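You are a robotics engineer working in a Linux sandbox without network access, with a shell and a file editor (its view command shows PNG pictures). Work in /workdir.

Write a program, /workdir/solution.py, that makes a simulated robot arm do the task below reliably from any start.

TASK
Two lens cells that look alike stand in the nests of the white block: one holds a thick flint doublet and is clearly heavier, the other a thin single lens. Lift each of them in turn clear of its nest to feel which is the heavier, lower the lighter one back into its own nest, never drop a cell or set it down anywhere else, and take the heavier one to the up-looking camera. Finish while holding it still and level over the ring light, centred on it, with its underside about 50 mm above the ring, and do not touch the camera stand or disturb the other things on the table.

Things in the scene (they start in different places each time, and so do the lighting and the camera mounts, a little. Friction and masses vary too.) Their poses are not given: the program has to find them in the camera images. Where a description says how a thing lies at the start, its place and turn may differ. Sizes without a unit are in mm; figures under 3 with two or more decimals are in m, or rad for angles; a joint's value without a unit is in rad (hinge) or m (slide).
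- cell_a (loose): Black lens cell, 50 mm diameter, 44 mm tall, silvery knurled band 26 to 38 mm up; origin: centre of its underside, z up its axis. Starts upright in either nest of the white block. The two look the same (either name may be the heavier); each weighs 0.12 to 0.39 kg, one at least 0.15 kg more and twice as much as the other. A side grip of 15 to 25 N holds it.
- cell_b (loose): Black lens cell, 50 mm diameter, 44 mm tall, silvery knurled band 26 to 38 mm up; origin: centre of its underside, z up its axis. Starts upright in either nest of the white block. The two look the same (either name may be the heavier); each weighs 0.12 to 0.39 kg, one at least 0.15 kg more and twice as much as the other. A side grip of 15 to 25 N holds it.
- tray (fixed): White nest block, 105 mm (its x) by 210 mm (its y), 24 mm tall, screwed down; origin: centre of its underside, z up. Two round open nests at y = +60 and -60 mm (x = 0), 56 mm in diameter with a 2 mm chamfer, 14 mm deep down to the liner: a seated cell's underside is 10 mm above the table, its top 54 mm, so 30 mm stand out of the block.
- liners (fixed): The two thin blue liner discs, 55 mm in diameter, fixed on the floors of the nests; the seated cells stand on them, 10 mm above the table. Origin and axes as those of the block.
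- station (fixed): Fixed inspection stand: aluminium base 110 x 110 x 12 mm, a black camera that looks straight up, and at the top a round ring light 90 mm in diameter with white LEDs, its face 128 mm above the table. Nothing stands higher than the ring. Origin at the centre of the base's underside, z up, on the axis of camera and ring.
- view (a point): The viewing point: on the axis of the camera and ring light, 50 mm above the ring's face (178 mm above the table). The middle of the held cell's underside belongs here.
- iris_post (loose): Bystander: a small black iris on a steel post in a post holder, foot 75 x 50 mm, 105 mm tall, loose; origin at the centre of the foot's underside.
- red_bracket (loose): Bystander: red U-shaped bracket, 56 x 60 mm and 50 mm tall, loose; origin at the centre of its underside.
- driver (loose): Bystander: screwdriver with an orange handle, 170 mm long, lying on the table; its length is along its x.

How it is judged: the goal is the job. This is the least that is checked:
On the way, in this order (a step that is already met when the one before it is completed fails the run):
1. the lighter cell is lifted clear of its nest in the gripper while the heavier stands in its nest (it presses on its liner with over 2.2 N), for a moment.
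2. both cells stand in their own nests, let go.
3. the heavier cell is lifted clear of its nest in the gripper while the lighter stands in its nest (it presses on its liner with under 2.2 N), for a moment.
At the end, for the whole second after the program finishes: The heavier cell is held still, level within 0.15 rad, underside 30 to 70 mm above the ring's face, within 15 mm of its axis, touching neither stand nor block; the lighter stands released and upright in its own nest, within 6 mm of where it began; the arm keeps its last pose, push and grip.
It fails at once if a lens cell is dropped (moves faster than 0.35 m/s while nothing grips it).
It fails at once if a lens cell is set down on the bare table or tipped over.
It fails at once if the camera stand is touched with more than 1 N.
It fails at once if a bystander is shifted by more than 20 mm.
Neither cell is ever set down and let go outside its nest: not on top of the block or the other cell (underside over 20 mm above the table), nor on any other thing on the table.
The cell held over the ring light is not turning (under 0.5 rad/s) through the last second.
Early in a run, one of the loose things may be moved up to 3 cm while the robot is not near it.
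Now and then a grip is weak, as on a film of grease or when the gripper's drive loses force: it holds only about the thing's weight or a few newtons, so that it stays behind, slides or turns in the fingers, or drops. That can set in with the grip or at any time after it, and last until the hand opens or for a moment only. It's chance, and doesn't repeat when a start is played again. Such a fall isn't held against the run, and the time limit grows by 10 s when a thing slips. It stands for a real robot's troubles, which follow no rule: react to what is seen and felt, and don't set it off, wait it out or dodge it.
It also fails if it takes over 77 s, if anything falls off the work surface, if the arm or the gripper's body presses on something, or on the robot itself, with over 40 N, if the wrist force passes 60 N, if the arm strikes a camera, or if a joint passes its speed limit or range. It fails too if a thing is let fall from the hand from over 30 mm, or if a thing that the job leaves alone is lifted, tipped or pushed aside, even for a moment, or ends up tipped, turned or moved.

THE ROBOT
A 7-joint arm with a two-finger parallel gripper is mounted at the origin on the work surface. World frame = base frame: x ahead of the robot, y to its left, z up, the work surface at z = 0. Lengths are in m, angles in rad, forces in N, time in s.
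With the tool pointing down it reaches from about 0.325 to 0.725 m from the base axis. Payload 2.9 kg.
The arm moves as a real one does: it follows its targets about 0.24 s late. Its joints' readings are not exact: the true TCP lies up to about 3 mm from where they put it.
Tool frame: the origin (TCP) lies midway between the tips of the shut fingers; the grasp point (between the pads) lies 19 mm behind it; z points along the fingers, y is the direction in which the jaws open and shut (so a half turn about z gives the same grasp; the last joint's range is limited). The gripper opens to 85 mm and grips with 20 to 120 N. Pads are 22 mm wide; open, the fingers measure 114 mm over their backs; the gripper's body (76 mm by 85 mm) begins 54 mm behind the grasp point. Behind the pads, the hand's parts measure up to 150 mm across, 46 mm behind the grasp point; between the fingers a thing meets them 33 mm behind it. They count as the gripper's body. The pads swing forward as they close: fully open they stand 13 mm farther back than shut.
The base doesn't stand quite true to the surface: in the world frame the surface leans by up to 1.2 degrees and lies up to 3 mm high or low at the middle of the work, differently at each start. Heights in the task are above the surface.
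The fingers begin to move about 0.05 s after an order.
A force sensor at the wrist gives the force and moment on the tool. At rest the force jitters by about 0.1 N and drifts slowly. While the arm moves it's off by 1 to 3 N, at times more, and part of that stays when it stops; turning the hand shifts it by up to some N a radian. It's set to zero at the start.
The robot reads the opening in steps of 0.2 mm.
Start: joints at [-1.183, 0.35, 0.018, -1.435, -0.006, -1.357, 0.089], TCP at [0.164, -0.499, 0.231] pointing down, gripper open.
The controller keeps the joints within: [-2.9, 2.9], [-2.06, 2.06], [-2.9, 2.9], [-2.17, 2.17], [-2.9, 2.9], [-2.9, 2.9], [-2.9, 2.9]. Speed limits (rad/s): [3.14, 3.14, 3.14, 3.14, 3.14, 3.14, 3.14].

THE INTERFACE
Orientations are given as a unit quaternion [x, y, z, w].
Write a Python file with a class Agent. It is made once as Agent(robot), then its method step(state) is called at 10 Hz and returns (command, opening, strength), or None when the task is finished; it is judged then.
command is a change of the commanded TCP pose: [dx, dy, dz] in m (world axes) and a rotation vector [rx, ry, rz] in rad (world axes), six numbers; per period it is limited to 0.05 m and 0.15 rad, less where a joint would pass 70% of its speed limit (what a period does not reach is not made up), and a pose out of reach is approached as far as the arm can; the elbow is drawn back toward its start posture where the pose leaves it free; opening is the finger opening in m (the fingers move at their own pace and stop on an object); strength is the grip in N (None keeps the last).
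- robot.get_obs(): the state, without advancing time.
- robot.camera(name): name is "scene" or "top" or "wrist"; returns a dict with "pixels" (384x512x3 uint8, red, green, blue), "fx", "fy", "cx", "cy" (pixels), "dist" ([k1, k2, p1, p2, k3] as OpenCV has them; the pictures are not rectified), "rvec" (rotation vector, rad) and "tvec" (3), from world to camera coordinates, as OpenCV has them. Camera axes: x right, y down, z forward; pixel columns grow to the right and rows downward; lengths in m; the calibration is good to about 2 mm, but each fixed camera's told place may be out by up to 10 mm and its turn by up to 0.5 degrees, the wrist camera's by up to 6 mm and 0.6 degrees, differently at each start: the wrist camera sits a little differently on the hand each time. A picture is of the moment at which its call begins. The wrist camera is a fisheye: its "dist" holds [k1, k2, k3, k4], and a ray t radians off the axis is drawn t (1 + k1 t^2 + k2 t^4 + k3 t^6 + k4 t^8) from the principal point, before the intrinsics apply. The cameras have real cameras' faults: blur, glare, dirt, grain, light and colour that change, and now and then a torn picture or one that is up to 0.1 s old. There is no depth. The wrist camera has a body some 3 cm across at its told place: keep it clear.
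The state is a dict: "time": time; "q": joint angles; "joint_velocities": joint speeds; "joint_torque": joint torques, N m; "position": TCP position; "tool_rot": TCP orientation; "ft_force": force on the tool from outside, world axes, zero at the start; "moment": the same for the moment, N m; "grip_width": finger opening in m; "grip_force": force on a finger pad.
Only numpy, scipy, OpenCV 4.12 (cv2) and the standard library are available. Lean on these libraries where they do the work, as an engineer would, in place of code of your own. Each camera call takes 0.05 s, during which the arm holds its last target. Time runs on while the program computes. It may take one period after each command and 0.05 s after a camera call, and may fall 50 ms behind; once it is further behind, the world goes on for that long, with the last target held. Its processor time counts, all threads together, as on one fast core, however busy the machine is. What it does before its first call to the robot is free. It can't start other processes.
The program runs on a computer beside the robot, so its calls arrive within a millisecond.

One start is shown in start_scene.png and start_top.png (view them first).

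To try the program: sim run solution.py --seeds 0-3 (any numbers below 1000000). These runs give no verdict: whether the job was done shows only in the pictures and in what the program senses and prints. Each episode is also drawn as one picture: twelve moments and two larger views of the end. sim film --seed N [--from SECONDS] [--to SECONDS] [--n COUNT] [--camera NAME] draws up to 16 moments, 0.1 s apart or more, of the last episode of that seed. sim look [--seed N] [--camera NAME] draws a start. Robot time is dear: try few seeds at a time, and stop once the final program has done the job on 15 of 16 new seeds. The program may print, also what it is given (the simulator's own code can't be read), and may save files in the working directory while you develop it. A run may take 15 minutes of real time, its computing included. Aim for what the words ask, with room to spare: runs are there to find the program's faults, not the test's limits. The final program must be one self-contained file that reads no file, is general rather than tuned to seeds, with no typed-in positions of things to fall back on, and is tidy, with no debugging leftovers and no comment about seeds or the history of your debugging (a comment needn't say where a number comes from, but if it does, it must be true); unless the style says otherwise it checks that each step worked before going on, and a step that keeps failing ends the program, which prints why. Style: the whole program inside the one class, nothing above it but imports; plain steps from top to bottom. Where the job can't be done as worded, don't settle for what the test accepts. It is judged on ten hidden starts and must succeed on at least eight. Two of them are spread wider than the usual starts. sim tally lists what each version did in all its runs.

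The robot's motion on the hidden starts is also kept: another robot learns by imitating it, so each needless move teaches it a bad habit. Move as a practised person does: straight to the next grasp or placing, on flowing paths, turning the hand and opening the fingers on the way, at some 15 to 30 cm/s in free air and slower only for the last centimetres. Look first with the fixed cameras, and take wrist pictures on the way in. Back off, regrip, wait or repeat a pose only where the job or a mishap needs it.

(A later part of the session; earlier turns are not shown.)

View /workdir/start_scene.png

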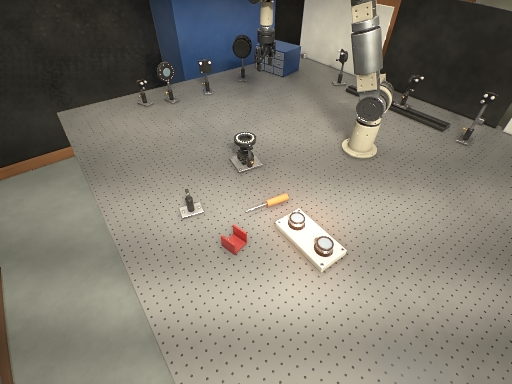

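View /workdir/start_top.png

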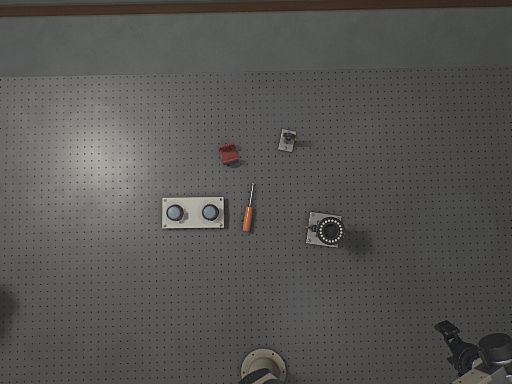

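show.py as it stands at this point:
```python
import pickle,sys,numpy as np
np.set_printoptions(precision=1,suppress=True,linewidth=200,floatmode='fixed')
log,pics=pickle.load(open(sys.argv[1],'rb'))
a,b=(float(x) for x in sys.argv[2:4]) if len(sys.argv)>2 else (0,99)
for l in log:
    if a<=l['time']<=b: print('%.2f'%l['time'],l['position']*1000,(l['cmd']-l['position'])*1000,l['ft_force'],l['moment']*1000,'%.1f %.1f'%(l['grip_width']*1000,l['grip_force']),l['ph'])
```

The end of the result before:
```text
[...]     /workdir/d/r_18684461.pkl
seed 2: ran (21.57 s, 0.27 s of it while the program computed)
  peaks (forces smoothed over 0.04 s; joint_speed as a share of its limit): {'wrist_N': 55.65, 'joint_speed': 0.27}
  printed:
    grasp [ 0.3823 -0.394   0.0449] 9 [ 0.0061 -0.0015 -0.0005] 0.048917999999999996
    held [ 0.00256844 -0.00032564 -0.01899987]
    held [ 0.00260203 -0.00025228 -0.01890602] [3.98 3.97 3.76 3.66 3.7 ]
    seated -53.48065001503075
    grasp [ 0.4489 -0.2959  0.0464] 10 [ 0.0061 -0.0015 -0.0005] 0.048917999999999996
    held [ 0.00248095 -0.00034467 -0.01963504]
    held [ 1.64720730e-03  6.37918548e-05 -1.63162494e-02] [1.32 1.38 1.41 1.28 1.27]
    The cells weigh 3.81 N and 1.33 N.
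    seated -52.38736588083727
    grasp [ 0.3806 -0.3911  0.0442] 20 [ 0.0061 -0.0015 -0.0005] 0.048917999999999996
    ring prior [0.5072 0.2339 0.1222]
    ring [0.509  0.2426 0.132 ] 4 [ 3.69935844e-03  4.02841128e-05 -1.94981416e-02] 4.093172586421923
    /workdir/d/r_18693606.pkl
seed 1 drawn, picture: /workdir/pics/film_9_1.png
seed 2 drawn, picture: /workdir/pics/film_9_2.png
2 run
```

```bash
cd /workdir; python3 show.py d/r_18693606.pkl
```

View /workdir/pics/film_9_2.png

```text
0.00 [ 169.1 -496.7  228.2] [12.0  6.1 -1.0] [0.0 0.0 0.0] [ 0.5  2.7 -1.5] 85.4 0.0 weigh/grasp/glide
0.47 [ 169.0 -496.8  228.3] [36.0 18.4 -3.4] [ 0.0 -0.1 -0.2] [-11.2  10.4   2.9] 85.0 0.0 weigh/grasp/glide
0.62 [ 171.0 -496.6  228.7] [69.9 36.5 -8.3] [-0.4  0.1 -0.5] [-5.4 19.1  3.0] 85.0 0.0 weigh/grasp/glide
0.77 [ 179.5 -490.7  229.2] [ 98.4  49.4 -14.8] [-1.9 -1.0 -0.0] [ -7.8 141.6  -2.9] 85.0 0.0 weigh/grasp/glide
0.92 [ 214.6 -474.9  226.0] [ 99.9  52.3 -19.9] [ 0.1 -1.3  0.3] [-16.1  -0.2  -0.4] 85.0 0.0 weigh/grasp/glide
1.07 [ 253.2 -455.6  221.3] [ 97.1  51.3 -27.5] [ 0.8 -0.4  0.8] [ 40.5 -55.8  -4.5] 85.0 0.0 weigh/grasp/glide
1.22 [ 286.4 -438.6  216.7] [ 85.5  38.1 -46.1] [-1.3 -1.2  0.1] [ 1.3 20.6  3.4] 85.0 0.0 weigh/grasp/glide
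1.37 [ 323.5 -418.9  208.9] [ 58.0  23.4 -79.1] [-0.1  0.2 -1.3] [ 71.5 -14.7  -1.7] 85.0 0.0 weigh/grasp/glide
1.52 [ 350.3 -408.3  190.4] [ 31.4  13.1 -96.8] [ 1.2  0.8 -0.2] [ 36.5 -17.5   1.3] 85.0 0.0 weigh/grasp/glide
1.67 [ 367.5 -401.8  159.9] [ 14.3   7.0 -96.1] [-0.6  0.9 -0.4] [ 34.6 -10.4  -4.4] 85.0 0.0 weigh/grasp/glide
1.82 [ 375.6 -398.5  125.0] [  6.4   4.0 -83.7] [ 0.3  0.8 -0.7] [ 9.9 20.5 -3.7] 85.0 0.0 weigh/grasp/glide
1.97 [ 380.0 -395.6   92.3] [  2.2   1.4 -66.4] [-0.1  0.9 -0.1] [21.1 15.2 -3.3] 85.0 0.0 weigh/grasp/glide
2.12 [ 380.6 -394.7   65.1] [  1.6   0.7 -43.3] [-0.3  0.7 -0.8] [16.3 28.8 -4.7] 85.0 0.0 weigh/grasp/glide
2.27 [ 380.7 -394.2   44.6] [  1.6   0.2 -22.8] [ 0.6  0.1 -0.5] [23.4 -1.0  4.9] 85.0 0.0 weigh/grasp/settle
2.37 [ 379.4 -394.9   35.6] [  2.9   0.9 -13.8] [-0.5  0.4 -0.2] [ 6.3 19.2 -1.8] 85.0 0.0 weigh/grasp/settle
2.47 [ 378.2 -395.7   30.3] [ 4.1  1.7 -8.5] [-0.3 -0.1 -0.5] [ 7.0 11.7  1.0] 85.0 0.0 weigh/grasp/settle
2.57 [ 377.2 -396.6   27.8] [ 5.0  2.6 -5.9] [-0.2  0.1  0.1] [12.0 13.3  2.4] 85.0 0.0 weigh/grasp/settle
2.67 [ 376.8 -396.7   26.4] [ 5.5  2.7 -4.5] [-0.4  0.0 -0.1] [10.5  9.0 -3.8] 85.0 0.0 weigh/grasp/settle
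2.77 [ 376.5 -396.2   25.5] [ 5.8  2.3 -3.6] [-0.0  0.3 -0.1] [ 8.1 12.4  0.8] 85.0 0.0 weigh/grasp/settle
2.87 [ 376.1 -395.8   24.8] [ 6.2  1.8 -3.0] [-0.3  0.1  0.1] [6.2 9.9 0.4] 85.0 0.0 weigh/grasp/settle
2.97 [ 375.6 -395.3   24.3] [ 6.6  1.3 -2.5] [-0.1 -0.1  0.1] [ 7.6 13.8 -3.4] 85.0 0.0 weigh/grasp/settle
3.07 [ 375.2 -394.8   23.9] [ 7.1  0.8 -2.0] [-0.1  0.0 -0.0] [6.7 5.6 1.1] 85.0 0.0 weigh/grasp/settle
3.17 [ 375.1 -394.6   23.7] [ 7.2  0.7 -1.8] [ 0.1  0.1 -0.1] [ 7.5 13.7 -0.1] 85.0 0.0 weigh/grasp/settle
3.27 [ 375.8 -395.2   24.2] [ 6.5  1.3 -2.4] [-0.2 -0.1  0.0] [2.9 9.1 4.9] 85.0 0.0 weigh/grasp
3.37 [ 376.2 -395.6   24.5] [ 6.1  1.6 -2.7] [-0.0 -0.1  0.2] [ 0.3 15.2  0.5] 79.4 0.0 weigh/grasp
3.47 [ 376.5 -395.8   24.7] [ 5.8  1.8 -2.8] [-0.1 -0.0  0.1] [10.5 14.6 -0.7] 65.8 0.0 weigh/grasp
3.57 [ 377.7 -395.3   25.0] [ 4.6  1.4 -3.2] [1.4 2.5 9.8] [1100.0 -814.9   11.7] 51.1 4.5 weigh/grasp
3.67 [ 378.6 -394.9   25.4] [3.6 0.9 2.5] [1.3 3.0 5.0] [ 750.9 -375.6   -5.2] 48.9 26.5 weigh/glide
3.82 [ 378.6 -394.9   25.4] [ 3.7  1.0 13.4] [1.8 3.9 4.1] [ 896.6 -489.1   14.1] 48.9 26.5 weigh/glide
3.92 [ 378.6 -394.9   25.5] [ 3.7  1.0 21.3] [ 2.8  3.3 -2.4] [ 763.2 -637.3   12.4] 48.9 26.2 weigh/glide
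4.02 [ 377.4 -394.1   27.1] [ 4.9  0.1 22.8] [ 4.0  3.4 -6.8] [ 665.0 -898.8    8.2] 48.9 26.8 weigh/glide
4.12 [ 377.5 -394.4   34.7] [ 4.8  0.4 15.1] [ 3.7  3.4 -4.5] [ 831.5 -902.6    4.5] 48.9 26.8 weigh/settle
4.22 [ 376.3 -395.8   41.8] [6.0 1.8 8.0] [ 0.8  1.2 -3.6] [ 131.3 -113.1    0.1] 48.9 26.8 weigh/settle
4.32 [ 373.3 -398.6   46.9] [9.0 4.7 2.9] [-0.3 -0.2 -3.3] [-16.9  55.7  -2.0] 48.9 26.8 weigh/settle
4.42 [ 373.0 -399.1   49.8] [9.3 5.1 0.1] [-0.5 -0.2 -3.6] [ 2.9 37.3  1.3] 48.9 26.8 weigh/settle
4.52 [ 374.3 -398.1   51.3] [ 8.0  4.1 -1.4] [-0.6  0.2 -3.2] [13.4 25.7  1.6] 48.9 26.8 weigh/settle
4.62 [ 376.4 -396.2   52.1] [ 5.9  2.2 -2.2] [-0.2 -0.4 -3.1] [16.5 18.1  4.2] 48.9 26.8 weigh/settle
4.72 [ 378.7 -394.2   52.4] [ 3.6  0.2 -2.6] [ 0.9  0.5 -3.6] [ 96.8 -81.1   3.0] 48.9 26.8 weigh/settle
4.82 [ 377.5 -395.2   52.8] [ 4.8  1.3 -2.9] [-0.1  0.2 -3.8] [ 7.5 32.2  1.3] 48.9 26.8 weigh/settle
4.92 [ 377.3 -395.5   53.0] [ 5.0  1.6 -3.1] [ 0.0 -0.0 -3.8] [32.9  7.6 -5.3] 48.9 26.8 weigh/settle
5.02 [ 377.1 -395.9   53.2] [ 5.2  1.9 -3.4] [-0.2  0.1 -3.9] [26.5 17.4  0.5] 48.9 26.8 weigh/settle
5.12 [ 377.0 -396.1   53.4] [ 5.3  2.1 -3.6] [-0.1 -0.1 -3.9] [27.1 11.9  3.1] 48.9 26.8 weigh
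5.22 [ 376.9 -396.2   53.6] [ 5.4  2.2 -3.8] [-0.1  0.1 -3.9] [23.8 10.1 -0.3] 48.9 26.8 weigh
5.32 [ 376.9 -396.3   53.8] [ 5.3  2.3 -4.0] [ 0.0  0.2 -3.9] [26.7 11.4  5.2] 48.9 26.8 weigh
5.42 [ 377.0 -396.3   54.0] [ 5.3  2.4 -4.1] [-0.3  0.2 -3.7] [20.3 14.9 -0.7] 48.9 26.8 weigh
5.52 [ 377.0 -396.4   54.2] [ 5.3  2.4 -4.3] [-0.3  0.1 -3.6] [27.3 19.5 -3.3] 48.9 26.8 weigh
5.62 [ 377.1 -396.4   54.3] [  5.2   2.4 -10.5] [-0.2  0.1 -3.6] [25.3 14.3  1.2] 48.9 26.8 put_back/glide
5.77 [ 377.1 -396.4   54.6] [  5.2   2.5 -21.6] [-0.1 -0.1 -3.5] [24.7  7.3  1.4] 48.9 26.8 put_back/glide
5.87 [ 376.5 -396.0   52.9] [  5.7   2.0 -28.0] [-0.4 -0.6 -3.3] [33.7 16.2  0.9] 48.9 26.8 put_back/glide
5.97 [ 378.2 -397.5   48.3] [  4.1   3.5 -26.4] [-0.5  0.3 -3.4] [ 3.9 -4.9 -4.7] 48.9 26.8 put_back/glide
6.07 [ 379.3 -398.3   40.8] [  3.0   4.3 -18.9] [-0.5 -0.1 -3.3] [ -4.0 -27.5   3.3] 48.9 26.8 put_back/settle
6.17 [ 379.7 -398.7   38.4] [  2.6   4.7 -16.5] [-1.6  6.7 34.5] [771.2 552.1 -37.4] 48.9 29.8 put_back/settle
6.27 [ 380.4 -399.8   37.6] [  1.8   5.8 -15.8] [-3.0  8.7 42.1] [1143.5  685.2   -1.9] 48.9 30.5 put_back/settle
6.37 [ 381.1 -401.7   37.6] [  1.2   7.7 -15.8] [-3.8 11.1 47.2] [1539.1  697.8   -2.8] 48.9 31.0 put_back/settle
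6.47 [ 381.1 -401.7   37.6] [  1.2   7.8 -15.8] [-5.1 12.5 50.8] [1802.0  900.2   -3.2] 48.9 31.2 put_back/settle
6.57 [ 381.1 -401.7   37.6] [  1.1   7.8 -15.7] [-5.7 13.1 52.3] [1899.0 1009.3  -12.1] 48.9 31.4 put_back/settle
6.67 [ 381.1 -401.7   37.6] [  1.1   7.8 -15.7] [-6.0 13.3 52.9] [1953.3 1042.7  -10.2] 48.9 31.4 put_back/settle
6.77 [ 381.1 -401.7   37.6] [  1.1   7.8 -15.7] [-6.0 13.5 53.2] [1980.2 1067.4  -10.9] 48.9 31.5 put_back/settle
6.87 [ 381.1 -401.7   37.6] [  1.1   7.8 -15.7] [-6.1 13.5 53.4] [1990.7 1074.6  -16.0] 48.9 31.5 put_back/settle
6.97 [ 381.1 -401.7   37.6] [  1.1   7.8 -15.7] [-6.1 13.6 53.5] [2002.6 1083.7  -14.8] 48.9 31.5 put_back/settle
7.07 [ 381.1 -401.7   37.6] [  1.1   7.8 -15.7] [-6.1 13.6 53.6] [2009.6 1081.6  -16.4] 48.9 31.5 put_back
7.17 [ 380.4 -399.3   30.8] [ 1.9  5.3 -9.0] [ 3.9  3.6 -3.5] [ 283.8 -233.0    5.2] 54.9 0.0 put_back
7.27 [ 378.0 -397.0   26.9] [4.9 3.9 8.4] [-0.0 -0.0  0.1] [ 64.2 -19.5   1.7] 69.2 0.3 weigh/grasp/glide
7.42 [ 377.5 -396.9   26.0] [11.3 12.4 33.9] [-0.4  0.3 -0.0] [25.1 37.2  2.0] 85.0 0.0 weigh/grasp/glide
7.57 [ 375.6 -394.4   27.3] [33.3 39.1 50.0] [ 0.0 -0.1 -0.6] [-6.6  7.8 -5.7] 85.0 0.0 weigh/grasp/glide
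7.72 [ 376.3 -390.9   44.4] [52.0 64.1 31.5] [-0.2 -0.6 -0.7] [-24.0   2.8   3.2] 85.0 0.0 weigh/grasp/glide
7.87 [ 386.1 -378.8   65.6] [56.0 72.3 -3.6] [-2.1 -1.1  0.8] [-52.0  48.1  -3.3] 85.0 0.0 weigh/grasp/glide
8.02 [ 412.5 -348.9   75.7] [ 35.3  50.7 -33.1] [-0.5 -0.0  1.5] [-1.8 28.5 -4.8] 85.0 0.0 weigh/grasp/glide
8.17 [ 429.4 -324.3   73.6] [ 19.4  28.2 -46.4] [ 0.3 -0.2  0.2] [52.2 -2.3 -0.5] 85.0 0.0 weigh/grasp/glide
8.32 [ 439.7 -309.1   62.0] [  9.2  13.2 -38.6] [0.1 0.8 0.2] [46.0  2.7 -0.6] 85.0 0.0 weigh/grasp/glide
8.47 [ 442.3 -301.9   44.3] [  6.5   6.0 -20.9] [ 0.8 -0.5 -0.3] [27.6 15.6  5.7] 85.0 0.0 weigh/grasp/settle
8.57 [ 443.1 -299.7   36.1] [  5.7   3.8 -12.7] [ 0.2 -0.1 -0.7] [ 9.7  9.2 -2.5] 85.0 0.0 weigh/grasp/settle
8.67 [ 443.7 -298.3   31.1] [ 5.2  2.4 -7.7] [ 0.1  0.3 -0.2] [ 9.8 17.2  2.7] 85.0 0.0 weigh/grasp/settle
8.77 [ 444.2 -297.5   28.6] [ 4.7  1.6 -5.2] [ 0.0  0.1 -0.4] [17.5  7.2 -0.9] 85.0 0.0 weigh/grasp/settle
8.87 [ 443.8 -298.0   27.6] [ 5.1  2.0 -4.2] [-0.1 -0.0  0.2] [ 3.1 21.9 -7.9] 85.0 0.0 weigh/grasp/settle
8.97 [ 443.5 -298.4   27.1] [ 5.4  2.4 -3.7] [-0.0  0.1 -0.1] [ 3.8 18.4 -0.3] 85.0 0.0 weigh/grasp/settle
9.07 [ 443.3 -298.6   26.9] [ 5.6  2.7 -3.4] [ 0.0 -0.1  0.0] [ 7.1 13.8  3.8] 85.0 0.0 weigh/grasp/settle
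9.17 [ 443.0 -298.8   26.7] [ 5.8  2.9 -3.3] [-0.0 -0.1 -0.0] [ 8.4 13.3 -1.5] 85.0 0.0 weigh/grasp/settle
9.27 [ 443.0 -298.4   26.5] [ 5.9  2.4 -3.1] [ 0.0 -0.0 -0.1] [11.6 11.6  1.3] 85.0 0.0 weigh/grasp/settle
9.37 [ 442.9 -298.1   26.4] [ 5.9  2.2 -2.9] [-0.0  0.1  0.0] [ 8.1 14.3 -3.3] 85.0 0.0 weigh/grasp/settle
9.47 [ 442.8 -297.9   26.2] [ 6.1  2.0 -2.8] [-0.1  0.0  0.1] [13.0  8.9 -0.6] 85.0 0.0 weigh/grasp
9.57 [ 442.7 -297.8   26.1] [ 6.2  1.9 -2.7] [ 0.0 -0.0  0.1] [ 1.8 11.2  1.3] 79.4 0.0 weigh/grasp
9.67 [ 442.6 -297.7   26.0] [ 6.3  1.8 -2.6] [-0.1  0.1  0.2] [ 4.7 12.0 -3.6] 65.8 0.0 weigh/grasp
9.77 [ 444.5 -295.9   26.4] [ 4.4 -0.1 -3.0] [ 4.6  8.4 11.7] [ 1936.6 -1090.6    62.9] 51.1 5.6 weigh/grasp
9.87 [ 445.1 -295.2   26.7] [ 3.7 -0.8  2.8] [ 1.1  3.2 13.4] [ 648.6 -322.3    0.9] 48.9 25.1 weigh/glide
10.02 [ 445.3 -295.4   25.8] [ 3.6 -0.6 14.5] [1.7 3.9 2.0] [ 708.4 -400.5   -2.2] 48.9 26.8 weigh/glide
10.12 [ 445.0 -295.5   26.1] [ 3.8 -0.5 22.3] [ 3.6  3.2 -0.5] [ 752.5 -680.0    8.6] 48.9 26.9 weigh/glide
10.22 [ 443.0 -294.8   28.5] [ 5.8 -1.1 23.0] [ 3.1  4.2 -2.2] [ 946.5 -734.8  -26.5] 48.9 27.2 weigh/glide
10.32 [ 443.0 -295.1   35.2] [ 5.9 -0.9 16.2] [ 3.5  4.0 -3.1] [ 856.5 -700.4    8.6] 48.9 27.2 weigh/settle
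10.42 [ 442.9 -295.6   42.1] [ 5.9 -0.4  9.3] [ 2.3  3.8 -1.8] [ 839.6 -589.7    2.4] 48.9 27.2 weigh/settle
10.52 [ 440.8 -299.0   47.6] [8.0 3.0 3.8] [-0.2  0.1 -1.2] [-27.8  34.5  -2.7] 48.9 26.8 weigh/settle
10.62 [ 440.6 -300.3   50.8] [8.2 4.4 0.6] [-0.0 -0.1 -1.4] [-7.6 22.6  2.3] 48.9 26.8 weigh/settle
10.72 [ 441.5 -299.8   52.6] [ 7.4  3.9 -1.2] [ 0.1  0.4 -1.2] [-1.1 13.6  4.5] 48.9 26.8 weigh/settle
10.82 [ 443.0 -298.1   53.5] [ 5.9  2.1 -2.1] [-0.2 -0.4 -1.0] [ 6.4 18.4  1.3] 48.9 26.8 weigh/settle
10.92 [ 443.3 -298.0   54.1] [ 5.6  2.1 -2.6] [-0.4 -0.4 -1.0] [-14.8  32.4   3.2] 48.9 26.8 weigh/settle
11.02 [ 443.5 -297.7   54.2] [ 5.4  1.8 -2.8] [-0.1  0.0 -1.3] [32.7  8.5  1.3] 48.9 26.8 weigh/settle
11.12 [ 443.4 -298.0   54.4] [ 5.5  2.0 -2.9] [-0.3 -0.0 -1.2] [18.3 18.9  5.6] 48.9 26.8 weigh/settle
11.22 [ 443.3 -298.1   54.4] [ 5.6  2.2 -3.0] [-0.1  0.0 -1.2] [15.2 13.2  2.1] 48.9 26.8 weigh/settle
11.32 [ 443.4 -298.0   54.5] [ 5.5  2.1 -3.1] [-0.1  0.0 -1.2] [17.2 15.7 -4.3] 48.9 26.8 weigh
11.42 [ 443.4 -298.0   54.6] [ 5.5  2.1 -3.1] [ 0.0 -0.0 -1.2] [13.5  7.6 -2.2] 48.9 26.8 weigh
11.52 [ 443.4 -298.1   54.6] [ 5.5  2.1 -3.2] [-0.0 -0.1 -1.3] [13.6 18.9  1.8] 48.9 26.8 weigh
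11.62 [ 443.4 -298.1   54.7] [ 5.5  2.1 -3.2] [-0.1 -0.0 -1.3] [13.6 15.1 -4.6] 48.9 26.8 weigh
11.72 [ 443.4 -298.1   54.7] [ 5.5  2.1 -3.3] [-0.0 -0.1 -1.2] [12.1 17.0 -1.8] 48.9 26.8 weigh
11.82 [ 443.4 -298.1   54.8] [ 5.4  2.2 -9.4] [-0.0 -0.1 -1.2] [12.6 15.3  0.2] 48.9 26.8 put_back/glide
11.97 [ 443.4 -298.1   54.8] [  5.4   2.2 -20.3] [-0.1 -0.0 -1.2] [12.5 15.5  0.7] 48.9 26.8 put_back/glide
12.07 [ 443.4 -298.1   54.8] [  5.4   2.2 -28.3] [-0.1 -0.0 -1.3] [22.3 26.6 -1.0] 48.9 26.8 put_back/glide
12.17 [ 445.8 -299.5   52.1] [  3.1   3.6 -28.7] [ 0.6  0.4 -1.4] [  0.5 -10.2  -4.6] 48.9 26.8 put_back/glide
12.27 [ 446.2 -299.7   44.0] [  2.6   3.8 -20.6] [ 0.6 -0.7 -1.2] [13.2  9.6 -0.3] 48.9 26.8 put_back/settle
12.37 [ 447.2 -300.4   40.9] [  1.7   4.5 -17.5] [-0.4  5.2 31.3] [362.4 355.9 -48.1] 48.9 28.0 put_back/settle
12.47 [ 447.9 -302.0   39.8] [  1.0   6.0 -16.3] [-2.7  7.2 39.4] [990.3 756.7 -15.6] 48.9 27.4 put_back/settle
12.57 [ 448.1 -301.9   39.0] [  0.8   5.9 -15.5] [-4.8 10.0 48.9] [1300.0  912.7  -11.3] 48.9 28.3 put_back/settle
12.67 [ 448.2 -302.0   38.9] [  0.7   6.1 -15.5] [-6.9 10.7 50.0] [1525.9 1232.4  -21.0] 48.9 28.3 put_back/settle
12.77 [ 448.2 -302.0   38.9] [  0.7   6.1 -15.5] [-7.4 11.5 51.5] [1644.3 1329.5  -30.2] 48.9 28.4 put_back/settle
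12.87 [ 448.2 -302.0   38.9] [  0.7   6.1 -15.5] [-7.7 11.7 52.2] [1678.9 1384.1  -37.6] 48.9 28.4 put_back/settle
12.97 [ 448.2 -302.0   38.9] [  0.6   6.1 -15.5] [-7.9 11.5 52.3] [1666.2 1424.3  -13.4] 48.9 28.4 put_back/settle
13.07 [ 448.2 -302.0   38.9] [  0.6   6.1 -15.5] [-7.9 11.6 52.3] [1659.7 1439.8  -16.7] 48.9 28.4 put_back/settle
13.17 [ 448.2 -302.0   38.9] [  0.6   6.1 -15.5] [-8.0 11.6 52.6] [1660.8 1438.9  -18.2] 48.9 28.4 put_back/settle
13.27 [ 448.2 -302.0   38.9] [  0.6   6.1 -15.5] [-8.0 11.7 52.5] [1662.4 1444.5  -15.4] 48.9 28.4 put_back
13.37 [ 448.3 -300.5   32.8] [ 0.6  4.6 -9.4] [ 2.2  2.1 -3.3] [ 161.7 -106.5    0.6] 54.9 0.0 put_back
13.47 [ 445.3 -299.2   29.2] [3.0 2.4 7.7] [ 0.4 -0.0 -0.0] [ 32.0 -24.0  -1.7] 69.2 0.1 grasp/glide
13.62 [ 444.4 -298.5   27.7] [-2.3 -6.9 33.6] [-0.1 -0.1 -0.1] [13.6 19.8  0.3] 85.0 0.0 grasp/glide
13.77 [ 441.8 -296.4   28.9] [-20.5 -38.4  48.3] [ 0.3  0.6 -1.3] [ 45.8 -16.5   2.2] 85.0 0.0 grasp/glide
13.92 [ 437.8 -301.0   46.1] [-36.3 -61.6  28.3] [0.8 0.9 0.5] [ 45.9 -34.2  -7.9] 85.0 0.0 grasp/glide
14.07 [ 427.1 -320.6   65.8] [-39.4 -61.2  -6.2] [ 0.6 -0.3  1.2] [ 2.2 18.6 -5.3] 85.0 0.0 grasp/glide
14.22 [ 409.4 -345.9   73.5] [-27.4 -43.5 -33.5] [-1.0 -0.3 -0.1] [-16.9  28.5  -0.9] 85.0 0.0 grasp/glide
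14.37 [ 392.5 -368.6   72.4] [-11.7 -22.4 -47.6] [ 0.5 -0.5  0.4] [-3.7 28.1  6.3] 85.0 0.0 grasp/glide
14.52 [ 381.1 -387.4   59.1] [ -0.4  -3.7 -37.8] [-1.6 -1.6 -0.6] [-92.4 100.2  -1.1] 85.0 0.0 grasp/glide
14.67 [ 378.4 -392.6   42.3] [  2.2   1.5 -21.1] [0.1 0.7 0.4] [ 7.2 20.3 -4.0] 85.0 0.0 grasp/settle
14.77 [ 376.9 -393.0   34.0] [  3.7   1.9 -12.8] [-0.5  0.4 -0.1] [ 6.0 18.7 -5.7] 85.0 0.0 grasp/settle
14.87 [ 376.3 -392.9   29.2] [ 4.3  1.8 -8.0] [-0.1 -0.1 -0.3] [ 2.4 14.4 -1.6] 85.0 0.0 grasp/settle
14.97 [ 376.7 -392.2   26.8] [ 3.9  1.1 -5.6] [-0.8 -0.2  0.3] [-2.1 23.9 -4.1] 85.0 0.0 grasp/settle
15.07 [ 377.7 -391.1   25.5] [ 2.9  0.1 -4.3] [0.1 0.4 0.2] [ 26.6 -17.2   0.7] 85.0 0.0 grasp/settle
15.17 [ 376.6 -392.0   24.9] [ 4.0  0.9 -3.7] [-0.5  0.2 -0.0] [ 3.9 14.1 -4.9] 85.0 0.0 grasp/settle
15.27 [ 376.0 -392.4   24.6] [ 4.6  1.3 -3.4] [-0.4  0.1  0.0] [ 4.1 12.8  2.2] 85.0 0.0 grasp/settle
15.37 [ 375.6 -392.7   24.4] [ 5.0  1.6 -3.2] [-0.2  0.3  0.2] [ 1.3 18.6 -1.2] 85.0 0.0 grasp/settle
15.47 [ 375.4 -392.8   24.3] [ 5.2  1.7 -3.1] [-0.1  0.1  0.3] [ 7.1 17.6  1.7] 85.0 0.0 grasp/settle
15.57 [ 375.4 -392.8   24.2] [ 5.2  1.7 -3.0] [-0.2  0.3  0.3] [ 1.3 12.7  3.4] 85.0 0.0 grasp/settle
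15.67 [ 375.4 -392.8   24.2] [ 5.2  1.7 -3.0] [-0.0  0.3  0.3] [-3.1 11.0 -1.7] 85.0 0.0 grasp
15.77 [ 375.2 -393.0   24.2] [ 5.4  1.9 -3.0] [-0.1  0.3  0.4] [-1.1 12.9 -2.2] 79.4 0.0 grasp
15.87 [ 375.1 -393.0   24.1] [ 5.5  2.0 -2.9] [-0.2  0.3  0.2] [-3.8 17.1 -0.4] 65.8 0.0 grasp
15.97 [ 375.7 -392.1   24.1] [ 5.0  1.1 -2.9] [3.9 4.4 5.4] [ 910.4 -860.3   -1.3] 51.1 3.0 grasp
16.07 [ 376.2 -392.4   24.4] [ 4.4  1.6 10.3] [0.7 1.4 6.2] [ 285.5 -239.6   -5.1] 48.9 26.7 present/glide
16.22 [ 376.2 -392.5   24.4] [ 4.8  3.4 37.3] [1.3 1.5 6.9] [ 374.8 -359.3    1.5] 48.9 26.8 present/glide
16.37 [ 375.2 -391.0   25.5] [ 7.3  9.3 75.9] [ 4.2 -1.1 -6.2] [-190.3 -963.1   14.2] 48.9 26.8 present/glide
16.52 [ 373.4 -389.9   43.9] [12.4 24.5 95.9] [-0.0 -1.0 -4.0] [-34.9 -18.0  -1.1] 48.9 27.0 present/glide
16.67 [ 370.4 -388.0   73.8] [21.1 50.6 96.4] [-0.5 -0.0 -5.2] [-31.5  14.6  -2.8] 48.9 27.0 present/glide
16.82 [ 370.8 -380.9  109.9] [28.3 80.9 76.9] [-1.7 -1.3 -2.8] [-90.3  60.5   0.2] 48.9 27.0 present/glide
16.97 [ 376.8 -360.2  143.8] [ 30.6 101.2  46.7] [ 0.8 -0.6 -3.5] [-32.5   5.9   0.8] 48.9 27.0 present/glide
17.12 [ 386.7 -332.9  171.9] [ 29.0 115.0  18.6] [ 0.5  0.6 -3.3] [-88.3 -68.4  -3.9] 48.9 27.1 present/glide
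17.27 [ 394.4 -294.9  185.1] [ 29.6 118.2   5.3] [ 0.3  0.7 -2.7] [ 7.6 43.5 -5.7] 48.9 27.1 present/glide
17.42 [ 404.1 -253.0  190.2] [ 28.3 117.4   0.2] [ 0.1  0.5 -3.4] [-16.8  -0.3  -1.6] 48.9 27.1 present/glide
17.57 [ 411.9 -211.0  191.9] [ 28.8 116.7  -1.4] [ 0.7  0.9 -3.5] [40.7 24.3 -2.7] 48.9 27.1 present/glide
17.72 [ 420.2 -170.5  192.4] [ 28.8 117.2  -2.0] [-0.1  0.0 -4.3] [59.1  0.6  4.8] 48.9 27.0 present/glide
17.87 [ 428.9 -129.3  192.6] [ 28.5 117.3  -2.1] [-0.4  1.5 -3.1] [119.9 -17.3  -2.0] 48.9 27.1 present/glide
18.02 [437.3 -88.8 192.6] [ 28.5 117.9  -2.2] [-1.4 -0.3 -2.6] [120.4   9.7   3.2] 48.9 27.1 present/glide
18.17 [446.0 -47.9 192.8] [ 28.1 118.1  -2.3] [ 0.7  0.4 -3.7] [105.6  -3.9   0.4] 48.9 27.0 present/glide
18.32 [452.6  -7.2 192.7] [ 29.8 118.7  -2.2] [ 0.9  1.5 -3.2] [122.5  62.7   8.8] 48.9 27.1 present/glide
18.47 [461.0  33.0 193.0] [ 28.9 115.4  -2.6] [ 0.6  1.4 -3.2] [28.5 32.5 -5.4] 48.9 27.0 present/glide
18.62 [470.0  73.9 193.1] [ 26.2 105.5  -2.7] [-0.9  0.3 -3.7] [45.1  8.4  4.9] 48.9 27.0 present/glide
18.77 [478.5 113.3 193.2] [22.8 91.1 -2.7] [ 0.8  1.8 -3.3] [97.2 -2.2  0.3] 48.9 27.1 present/glide
18.92 [485.4 147.7 193.2] [21.4 85.8  5.7] [-0.3  1.0 -4.1] [63.6 40.4  2.3] 48.9 27.0 present/glide
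19.07 [491.2 176.9 193.3] [17.8 65.7  6.9] [-1.7  0.4 -4.7] [41.6 54.5  2.3] 48.9 27.0 present/glide
19.22 [498.1 201.3 197.2] [10.9 41.3  3.1] [ 0.0  0.1 -3.5] [ 20.5 -30.2  -0.5] 48.9 27.0 present/settle
19.32 [500.4 216.7 199.7] [ 8.6 25.9  0.5] [-0.3  0.9 -3.7] [86.0 26.9 -0.6] 48.9 27.0 present/settle
19.42 [501.9 228.3 201.6] [ 7.1 14.3 -1.3] [-0.4  0.8 -4.2] [72.3 15.6 -1.2] 48.9 27.0 present/settle
19.52 [502.3 235.6 202.6] [ 6.6  7.0 -2.3] [-0.4  0.7 -3.8] [90.4 29.8 -1.9] 48.9 27.1 present/settle
19.62 [503.3 237.6 203.1] [ 5.6  5.0 -2.9] [-0.7  0.5 -3.7] [47.7 29.4 -3.3] 48.9 27.0 present/settle
19.72 [504.3 237.1 203.3] [ 4.7  5.5 -3.0] [-0.4 -0.3 -3.6] [-32.4  31.0  -1.3] 48.9 27.0 present/settle
19.82 [504.2 237.9 203.3] [ 4.7  4.7 -3.0] [-0.2  0.2 -3.6] [ 9.4 17.6  4.0] 48.9 27.0 present/settle
19.92 [503.6 239.6 203.3] [ 5.3  2.9 -3.0] [-0.9  0.8 -4.0] [41.3 42.9 -2.2] 48.9 27.0 present/settle
20.02 [503.5 240.2 203.3] [ 5.5  2.4 -3.0] [-0.4  0.5 -3.8] [22.4 31.6 -6.6] 48.9 27.0 present/settle
20.12 [503.5 240.2 203.3] [ 5.5  2.4 -3.0] [-0.3  0.5 -3.8] [10.9 30.7 -0.5] 48.9 27.0 present/settle
20.22 [503.4 240.3 203.3] [ 5.5  2.3 -3.0] [-0.4  0.5 -3.8] [16.2 29.2  2.4] 48.9 27.0
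```

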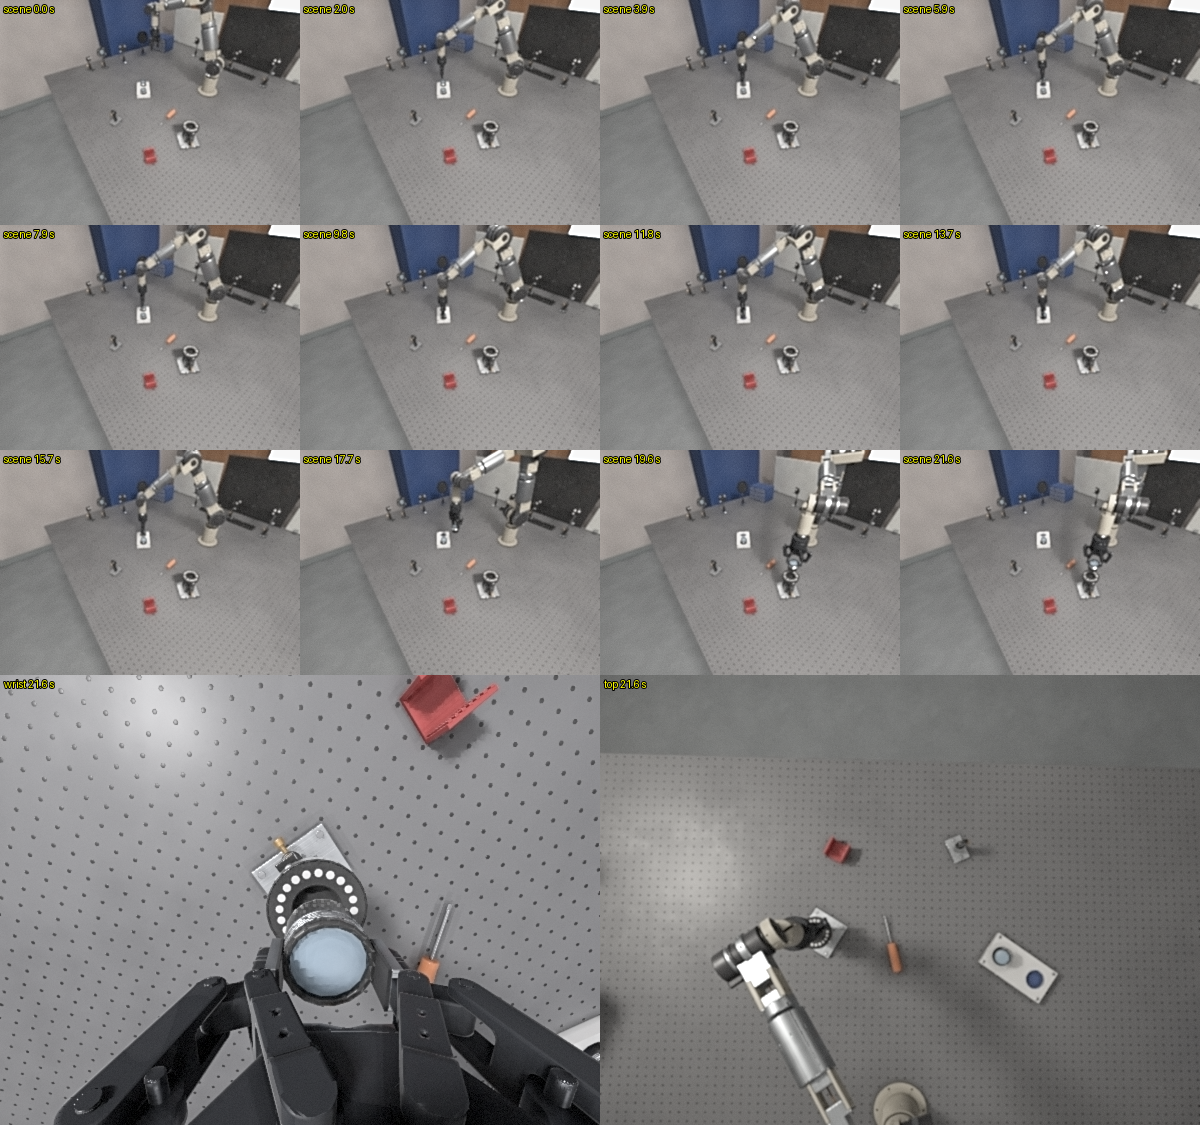

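```bash
cd /workdir; cat > v.py <<'E'
import pickle,glob,numpy as np
from scipy.spatial.transform import Rotation as R
np.set_printoptions(precision=4,suppress=True,linewidth=200)
for f in sorted(glob.glob('d/e_*'))+sorted(glob.glob('d/r_*')):
    log,pics=pickle.load(open(f,'rb'))
    print(f,log[0]['position'],log[0]['q'],R.from_quat(log[0]['tool_rot']).as_euler('xyz'))
    print([p['st']['position'] for p in pics[:4]],[p['st']['time'] for p in pics[:4]])
    for i in ([100,150,190,-1] if 'e_' in f else [50,-1]):
        l=log[i];print('  ',l['position'],l['cmd']-l['position'],R.from_quat(l['tool_rot']).as_euler('xyz'),l['q'])
E
python3 v.py; python3 show.py d/r_18684461.pkl 3 10
```

```text
d/e_18349235.pkl [ 0.1667 -0.4956  0.2286] [-1.1791  0.3498  0.0223 -1.4412 -0.0065 -1.3566  0.0908] [-3.1408  0.0061 -1.2475]
[array([ 0.1667, -0.4956,  0.2286]), array([ 0.167 , -0.4955,  0.2286]), array([ 0.1667, -0.4956,  0.2286]), array([ 0.1668, -0.4956,  0.2286])] [0.0, 0.05, 0.1, 0.15]
   [0.5669 0.1598 0.1128] [ 0.0031  0.0032 -0.0028] [ 3.1409 -0.0062  0.1741] [ 0.3044  0.5696  0.0703 -1.4228 -0.0436 -1.1448  0.2074]
   [0.5881 0.0458 0.0877] [ 0.0029  0.0032 -0.0027] [ 3.1411 -0.0062  0.174 ] [ 0.1295  0.6032  0.0356 -1.4403 -0.0232 -1.0924 -0.0046]
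   [0.5879 0.0457 0.0878] [0.0031 0.0033 0.0092] [ 3.1404 -0.006   0.1744] [ 0.1269  0.6021  0.0398 -1.4417 -0.0266 -1.0922 -0.0026]
   [ 0.4594 -0.2544  0.2026] [ 0.0026  0.0034 -0.0026] [ 3.1409 -0.0058 -0.5042] [-0.3391  0.3886 -0.1129 -1.4667  0.0435 -1.283   0.0484]
d/e_18350447.pkl [ 0.1691 -0.4967  0.2282] [-1.1788  0.3547  0.0223 -1.4348 -0.0012 -1.3583  0.0909] [-3.1355  0.0066 -1.2486]
[array([ 0.1691, -0.4967,  0.2282]), array([ 0.1689, -0.4968,  0.2282]), array([ 0.169 , -0.4968,  0.2282]), array([ 0.169 , -0.4968,  0.2282])] [0.0, 0.05, 0.1, 0.15]
   [ 0.4505 -0.2891  0.113 ] [ 0.0055  0.0021 -0.003 ] [ 3.1356 -0.0065 -0.6714] [-0.4904  0.4659  0.0089 -1.5934 -0.0127 -1.077   0.1949]
   [ 0.3879 -0.3824  0.0879] [ 0.0051  0.0024 -0.0029] [ 3.1356 -0.0066 -0.6714] [-0.6866  0.5174 -0.0103 -1.5876 -0.0008 -1.0299 -0.0237]
   [ 0.3875 -0.3822  0.0881] [0.0055 0.0022 0.0089] [ 3.1353 -0.0066 -0.6709] [-0.6933  0.5143 -0.0008 -1.5912 -0.0067 -1.0294 -0.0196]
   [0.5104 0.2417 0.2031] [ 0.0056  0.0023 -0.0031] [ 3.1352 -0.0062  0.4363] [ 0.3109  0.4127  0.3054 -1.4228 -0.1323 -1.3201  0.1881]
d/e_18350588.pkl [ 0.1636 -0.4994  0.231 ] [-1.1873  0.3498  0.0222 -1.4348 -0.0064 -1.3565  0.0909] [-3.1402 -0.0005 -1.2559]
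[array([ 0.1636, -0.4994,  0.231 ]), array([ 0.1636, -0.4994,  0.2311]), array([ 0.1637, -0.4994,  0.2311]), array([ 0.1635, -0.4994,  0.2311])] [0.0, 0.05, 0.1, 0.15]
   [0.531  0.2235 0.1104] [ 0.     -0.0005 -0.0004] [3.1402 0.0003 0.5017] [ 0.4314  0.549   0.066  -1.4637 -0.0396 -1.1304  0.0029]
   [0.4889 0.3344 0.0852] [ 0.0001 -0.0004 -0.0002] [3.1401 0.0009 0.5017] [ 0.6386  0.6122  0.0563 -1.4307 -0.0378 -1.1009  0.2001]
   [0.489  0.3344 0.0852] [ 0.     -0.0004  0.0117] [3.1399 0.0006 0.5019] [ 0.6446  0.6138  0.0471 -1.4286 -0.0321 -1.1008  0.1958]
   [ 0.6095 -0.1155  0.1993] [-0.0005 -0.0005  0.0007] [ 3.1401  0.0022 -0.1862] [-0.094   0.6088 -0.0383 -1.1314  0.0208 -1.4042  0.0573]
d/r_18684461.pkl [ 0.1636 -0.4994  0.231 ] [-1.1873  0.3498  0.0222 -1.4348 -0.0064 -1.3565  0.0909] [-3.1402 -0.0005 -1.2559]
[array([ 0.1636, -0.4994,  0.231 ]), array([ 0.1636, -0.4994,  0.2311]), array([ 0.1636, -0.4994,  0.2312]), array([ 0.1675, -0.495 ,  0.2334])] [0.0, 0.375, 0.525, 0.675]
   [0.5398 0.2185 0.0532] [-0.0012 -0.0024 -0.0239] [ 3.1408 -0.0042  0.5024] [ 0.3248  0.6039  0.1994 -1.5392 -0.1343 -1.0078  0.0589]
   [ 0.6158 -0.1249  0.1971] [ 0.001  -0.0026 -0.001 ] [ 3.1411  0.0001 -0.197 ] [-0.0979  0.633  -0.0584 -1.0995  0.0345 -1.4102  0.0465]
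d/r_18693606.pkl [ 0.1691 -0.4967  0.2282] [-1.1788  0.3547  0.0223 -1.4348 -0.0012 -1.3583  0.0909] [-3.1355  0.0066 -1.2486]
[array([ 0.1691, -0.4967,  0.2282]), array([ 0.1689, -0.4968,  0.2283]), array([ 0.169 , -0.4968,  0.2283]), array([ 0.171 , -0.4966,  0.2287])] [0.0, 0.3167, 0.4667, 0.6167]
   [ 0.3793 -0.3983  0.0408] [ 0.003   0.0043 -0.0189] [ 3.1353 -0.0135 -0.6743] [-0.7528  0.5757  0.0371 -1.632  -0.0324 -0.9207 -0.028 ]
   [0.5034 0.2403 0.2033] [ 0.0055  0.0023 -0.003 ] [ 3.1351 -0.0064  0.4268] [ 0.3158  0.3968  0.2998 -1.445  -0.1261 -1.3125  0.1986]
3.08 [451.3  64.8 199.1] [ 53.6 104.2 -19.9] [-0.0  1.2 -0.7] [33.4 12.6 20.1] 85.0 0.0 weigh/grasp/glide
3.23 [471.8 102.3 194.1] [ 51.4 102.5 -27.1] [ 1.3  1.8 -0.8] [14.1  8.5 19.4] 85.0 0.0 weigh/grasp/glide
3.38 [490.3 139.2 187.6] [ 48.0  77.4 -53.1] [-0.3  1.2 -0.4] [27.6  8.4 22.6] 85.0 0.0 weigh/grasp/glide
3.52 [509.5 175.8 178.0] [ 28.8  41.3 -80.1] [-0.9  3.4 -0.2] [123.0 -81.6  31.4] 85.0 0.0 weigh/grasp/glide
3.67 [524.0 202.0 157.0] [ 14.3  14.7 -86.9] [-0.3  2.7 -0.4] [80.9 -1.1 28.4] 85.0 0.0 weigh/grasp/glide
3.83 [534.4 213.8 127.9] [  4.0   2.7 -79.4] [ 0.6  1.7 -0.1] [36.4 -8.9 30.7] 85.0 0.0 weigh/grasp/glide
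3.98 [538.6 217.9  98.4] [ -0.1  -1.6 -64.8] [-0.8  2.0 -1.5] [11.4  7.8 28.3] 85.0 0.0 weigh/grasp/glide
4.12 [539.5 218.8  72.7] [ -0.9  -2.7 -43.4] [ 0.1  1.4 -0.1] [11.8  1.6 18.9] 85.0 0.0 weigh/grasp/glide
4.28 [539.5 218.9  52.3] [ -0.9  -2.8 -23.0] [ 0.8  1.9 -0.3] [18.5  4.7 28.1] 85.0 0.0 weigh/grasp/settle
4.38 [539.3 218.2  42.3] [ -0.7  -2.0 -13.0] [0.5 1.6 0.4] [15.1  3.0 27.2] 85.0 0.0 weigh/grasp/settle
4.47 [539.8 216.6  36.3] [-1.3 -0.5 -6.9] [0.7 1.2 0.0] [-28.5 -28.4  26.2] 85.0 0.0 weigh/grasp/settle
4.58 [539.0 216.1  32.7] [-0.5  0.0 -3.3] [0.7 1.6 0.2] [20.4 -7.5 27.1] 85.0 0.0 weigh/grasp/settle
4.67 [537.7 215.7  30.3] [ 0.9  0.5 -0.9] [ 0.3  1.3 -0.2] [16.7 -6.9 27.0] 85.0 0.0 weigh/grasp
4.78 [536.2 215.1  28.7] [2.4 1.0 0.7] [ 0.1  1.6 -0.1] [10.8  8.9 26.4] 79.4 0.0 weigh/grasp
4.88 [536.5 215.2  28.8] [2.1 1.0 0.6] [0.5 1.7 0.2] [ 12.1 -15.2  27.6] 65.8 0.0 weigh/grasp
4.97 [537.3 215.6  29.1] [1.2 0.5 0.3] [0.1 1.6 2.2] [-259.2 -158.7   24.8] 51.1 1.3 weigh/grasp
5.08 [537.9 216.1  29.4] [0.7 0.1 6.0] [0.1 1.6 0.2] [-11.0 -27.7  32.4] 48.9 26.1 weigh/glide
5.22 [537.9 216.1  29.4] [ 0.7  0.0 16.9] [ 0.3  1.7 -1.0] [-13.4 -23.9  32.0] 48.9 26.0 weigh/glide
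5.33 [538.3 216.8  30.2] [ 0.3 -0.7 24.1] [-0.1  1.8 -1.3] [26.3 -9.5 24.7] 48.9 26.1 weigh/glide
5.42 [537.5 216.6  32.5] [ 1.1 -0.5 24.9] [-0.1  1.4 -2.8] [19.7 15.2 28.1] 48.9 26.1 weigh/glide
5.53 [537.6 216.4  40.1] [ 1.0 -0.2 17.3] [ 0.6  1.6 -0.9] [14.8 -8.9 26.2] 48.9 26.1 weigh/settle
5.62 [538.3 216.6  47.9] [ 0.2 -0.5  9.4] [-0.2  2.0 -1.1] [17.4 -1.9 28.4] 48.9 26.1 weigh/settle
5.72 [538.5 216.7  52.8] [ 0.1 -0.5  4.6] [ 0.0  1.8 -1.4] [14.9 -0.7 24.3] 48.9 26.1 weigh/settle
5.83 [538.5 216.6  55.2] [ 0.1 -0.5  2.2] [ 0.0  1.6 -1.3] [14.6  2.3 26.5] 48.9 26.1 weigh/settle
5.92 [538.4 216.6  56.4] [ 0.1 -0.5  1.0] [-0.1  1.8 -1.6] [14.2  3.5 25.8] 48.9 26.1 weigh
6.03 [538.4 216.6  57.0] [ 0.1 -0.5  0.4] [-0.0  1.6 -1.5] [15.6  3.1 21.5] 48.9 26.1 weigh
6.12 [538.5 216.6  57.6] [ 0.0 -0.5 -0.2] [ 0.1  1.8 -1.5] [19.6  2.0 29.0] 48.9 26.1 weigh
6.22 [538.7 216.7  58.1] [-0.1 -0.6 -0.7] [-0.0  1.9 -1.4] [15.5 -1.9 24.9] 48.9 26.1 weigh
6.33 [538.8 216.7  58.6] [-0.2 -0.6 -1.2] [-0.1  1.7 -1.6] [15.5  7.4 26.5] 48.9 26.1 weigh
6.42 [538.8 217.1  59.1] [-0.2 -1.0 -7.7] [ 0.2  1.8 -1.3] [ 5.9 -2.1 26.7] 48.9 26.1 put_back/glide
6.58 [538.4 219.1  59.7] [  0.2  -3.0 -19.2] [-0.0  1.8 -1.1] [ 7.9 -0.4 25.1] 48.9 26.1 put_back/glide
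6.67 [537.7 219.6  58.3] [  0.9  -3.5 -25.9] [-0.9  1.5 -0.9] [24.6 68.3 33.7] 48.9 26.1 put_back/glide
6.78 [539.8 218.5  53.2] [ -1.2  -2.4 -23.9] [-0.2  1.6 -1.4] [-8.1 -0.5 25.2] 48.9 26.1 put_back/glide
6.88 [541.4 218.8  46.2] [ -2.8  -2.7 -16.8] [ 1.1  1.8 -1.1] [ 31.2 -34.2  22.4] 48.9 26.1 put_back/settle
6.97 [540.8 218.0  41.7] [ -2.2  -1.8 -12.4] [-7.2  0.3 25.7] [ 225.7 1441.9  127.6] 48.9 29.0 put_back/settle
7.08 [540.8 217.1  40.5] [ -2.2  -1.0 -11.2] [-11.9  -1.9  37.5] [-167.2 2140.3  128.3] 48.9 31.4 put_back/settle
7.17 [540.7 216.5  39.5] [ -2.1  -0.4 -10.1] [-14.1  -2.1  39.5] [-364.5 2382.8   99.5] 48.9 31.7 put_back/settle
7.28 [540.5 215.9  38.5] [-1.9  0.2 -9.1] [-12.7  -1.7  37.0] [-356.7 2240.8  137.0] 48.9 30.5 put_back/settle
7.38 [539.6 215.3  36.8] [-1.0  0.8 -7.4] [-14.7  -2.2  31.5] [-821.9 2270.7   37.6] 48.9 28.8 put_back/settle
7.47 [538.9 215.0  36.1] [-0.3  1.1 -6.7] [-14.5  -2.3  31.5] [-742.9 2279.9  141.7] 48.9 29.0 put_back/settle
7.58 [538.4 214.8  35.4] [ 0.1  1.4 -6.0] [-14.1  -2.2  30.2] [-804.2 2235.7   43.7] 48.9 29.3 put_back/settle
7.67 [537.9 214.5  34.8] [ 0.7  1.6 -5.4] [-11.9  -2.1  26.4] [-666.2 1960.6   35.1] 48.9 29.3 put_back/settle
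7.78 [537.5 214.3  34.4] [ 1.0  1.8 -5.0] [-11.6  -1.7  25.9] [-769.7 1850.3    9.7] 48.9 29.5 put_back/settle
7.88 [537.0 214.1  33.8] [ 1.5  2.0 -4.5] [-11.1  -1.4  24.2] [-740.8 1712.5   -0.2] 48.9 29.8 put_back
7.97 [539.2 216.3  31.1] [-0.6 -0.2 -1.7] [ 2.0  1.5 -0.2] [ -34.5 -123.4   32.6] 54.9 0.0 put_back
8.07 [537.8 216.3  29.6] [ 0.4  0.7 13.2] [-0.3  1.8  0.3] [10.0 12.4 28.7] 69.2 0.0 weigh/grasp/glide
8.22 [537.0 216.5  28.9] [-2.4 10.5 38.4] [-0.1  1.6 -0.4] [-0.1 12.8 27.8] 85.0 0.0 weigh/grasp/glide
8.38 [536.8 216.9  32.0] [-14.6  43.7  52.2] [ 0.0  1.4 -0.4] [ 5.0 -5.1 25.1] 85.0 0.0 weigh/grasp/glide
8.53 [537.2 219.4  50.0] [-26.9  73.4  32.6] [-0.0  1.5 -0.3] [ 12.3 -19.6  27.2] 85.0 0.0 weigh/grasp/glide
8.68 [533.1 234.7  70.2] [-31.2  81.1  -1.2] [-0.0  0.8 -0.5] [-37.1 -17.3  22.0] 85.0 0.0 weigh/grasp/glide
8.82 [519.8 272.1  78.7] [-21.4  53.4 -29.1] [ 1.0  0.9 -0.5] [ 40.0 -20.1  24.6] 85.0 0.0 weigh/grasp/glide
8.97 [507.9 303.3  79.3] [-10.2  24.2 -44.9] [-0.3  1.2  0.8] [26.0 -2.4 30.4] 85.0 0.0 weigh/grasp/glide
9.12 [501.4 319.3  64.9] [ -3.7   8.1 -34.2] [-0.3  2.1  0.6] [26.5 15.1 29.1] 85.0 0.0 weigh/grasp/glide
9.28 [500.3 328.4  49.2] [ -2.7  -1.0 -18.5] [0.1 2.5 0.1] [43.9  3.2 30.9] 85.0 0.0 weigh/grasp/settle
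9.38 [499.3 328.4  40.8] [ -1.7  -1.0 -10.2] [-0.3  1.1 -0.4] [ 6.5 -1.3 26.3] 85.0 0.0 weigh/grasp/settle
9.47 [498.8 328.0  35.9] [-1.2 -0.6 -5.2] [ 0.0  1.6 -0.3] [17.8  2.7 21.8] 85.0 0.0 weigh/grasp/settle
9.57 [498.8 327.6  33.5] [-1.1 -0.3 -2.8] [0.3 2.1 0.3] [15.9  0.4 25.8] 85.0 0.0 weigh/grasp/settle
9.68 [498.9 327.3  32.4] [-1.2  0.1 -1.7] [0.4 1.7 0.0] [ 9.9 -6.7 31.3] 85.0 0.0 weigh/grasp
9.78 [498.7 327.2  31.8] [-1.1  0.2 -1.1] [0.1 1.6 0.4] [12.0  5.4 24.8] 79.4 0.0 weigh/grasp
9.88 [498.1 327.4  31.3] [-0.5  0.0 -0.6] [0.1 1.7 0.2] [17.6  0.6 26.1] 65.8 0.0 weigh/grasp
9.97 [497.7 327.4  30.9] [ 0.0  0.0 -0.2] [0.1 1.4 0.4] [110.1  46.7  25.0] 51.1 0.5 weigh/grasp
```

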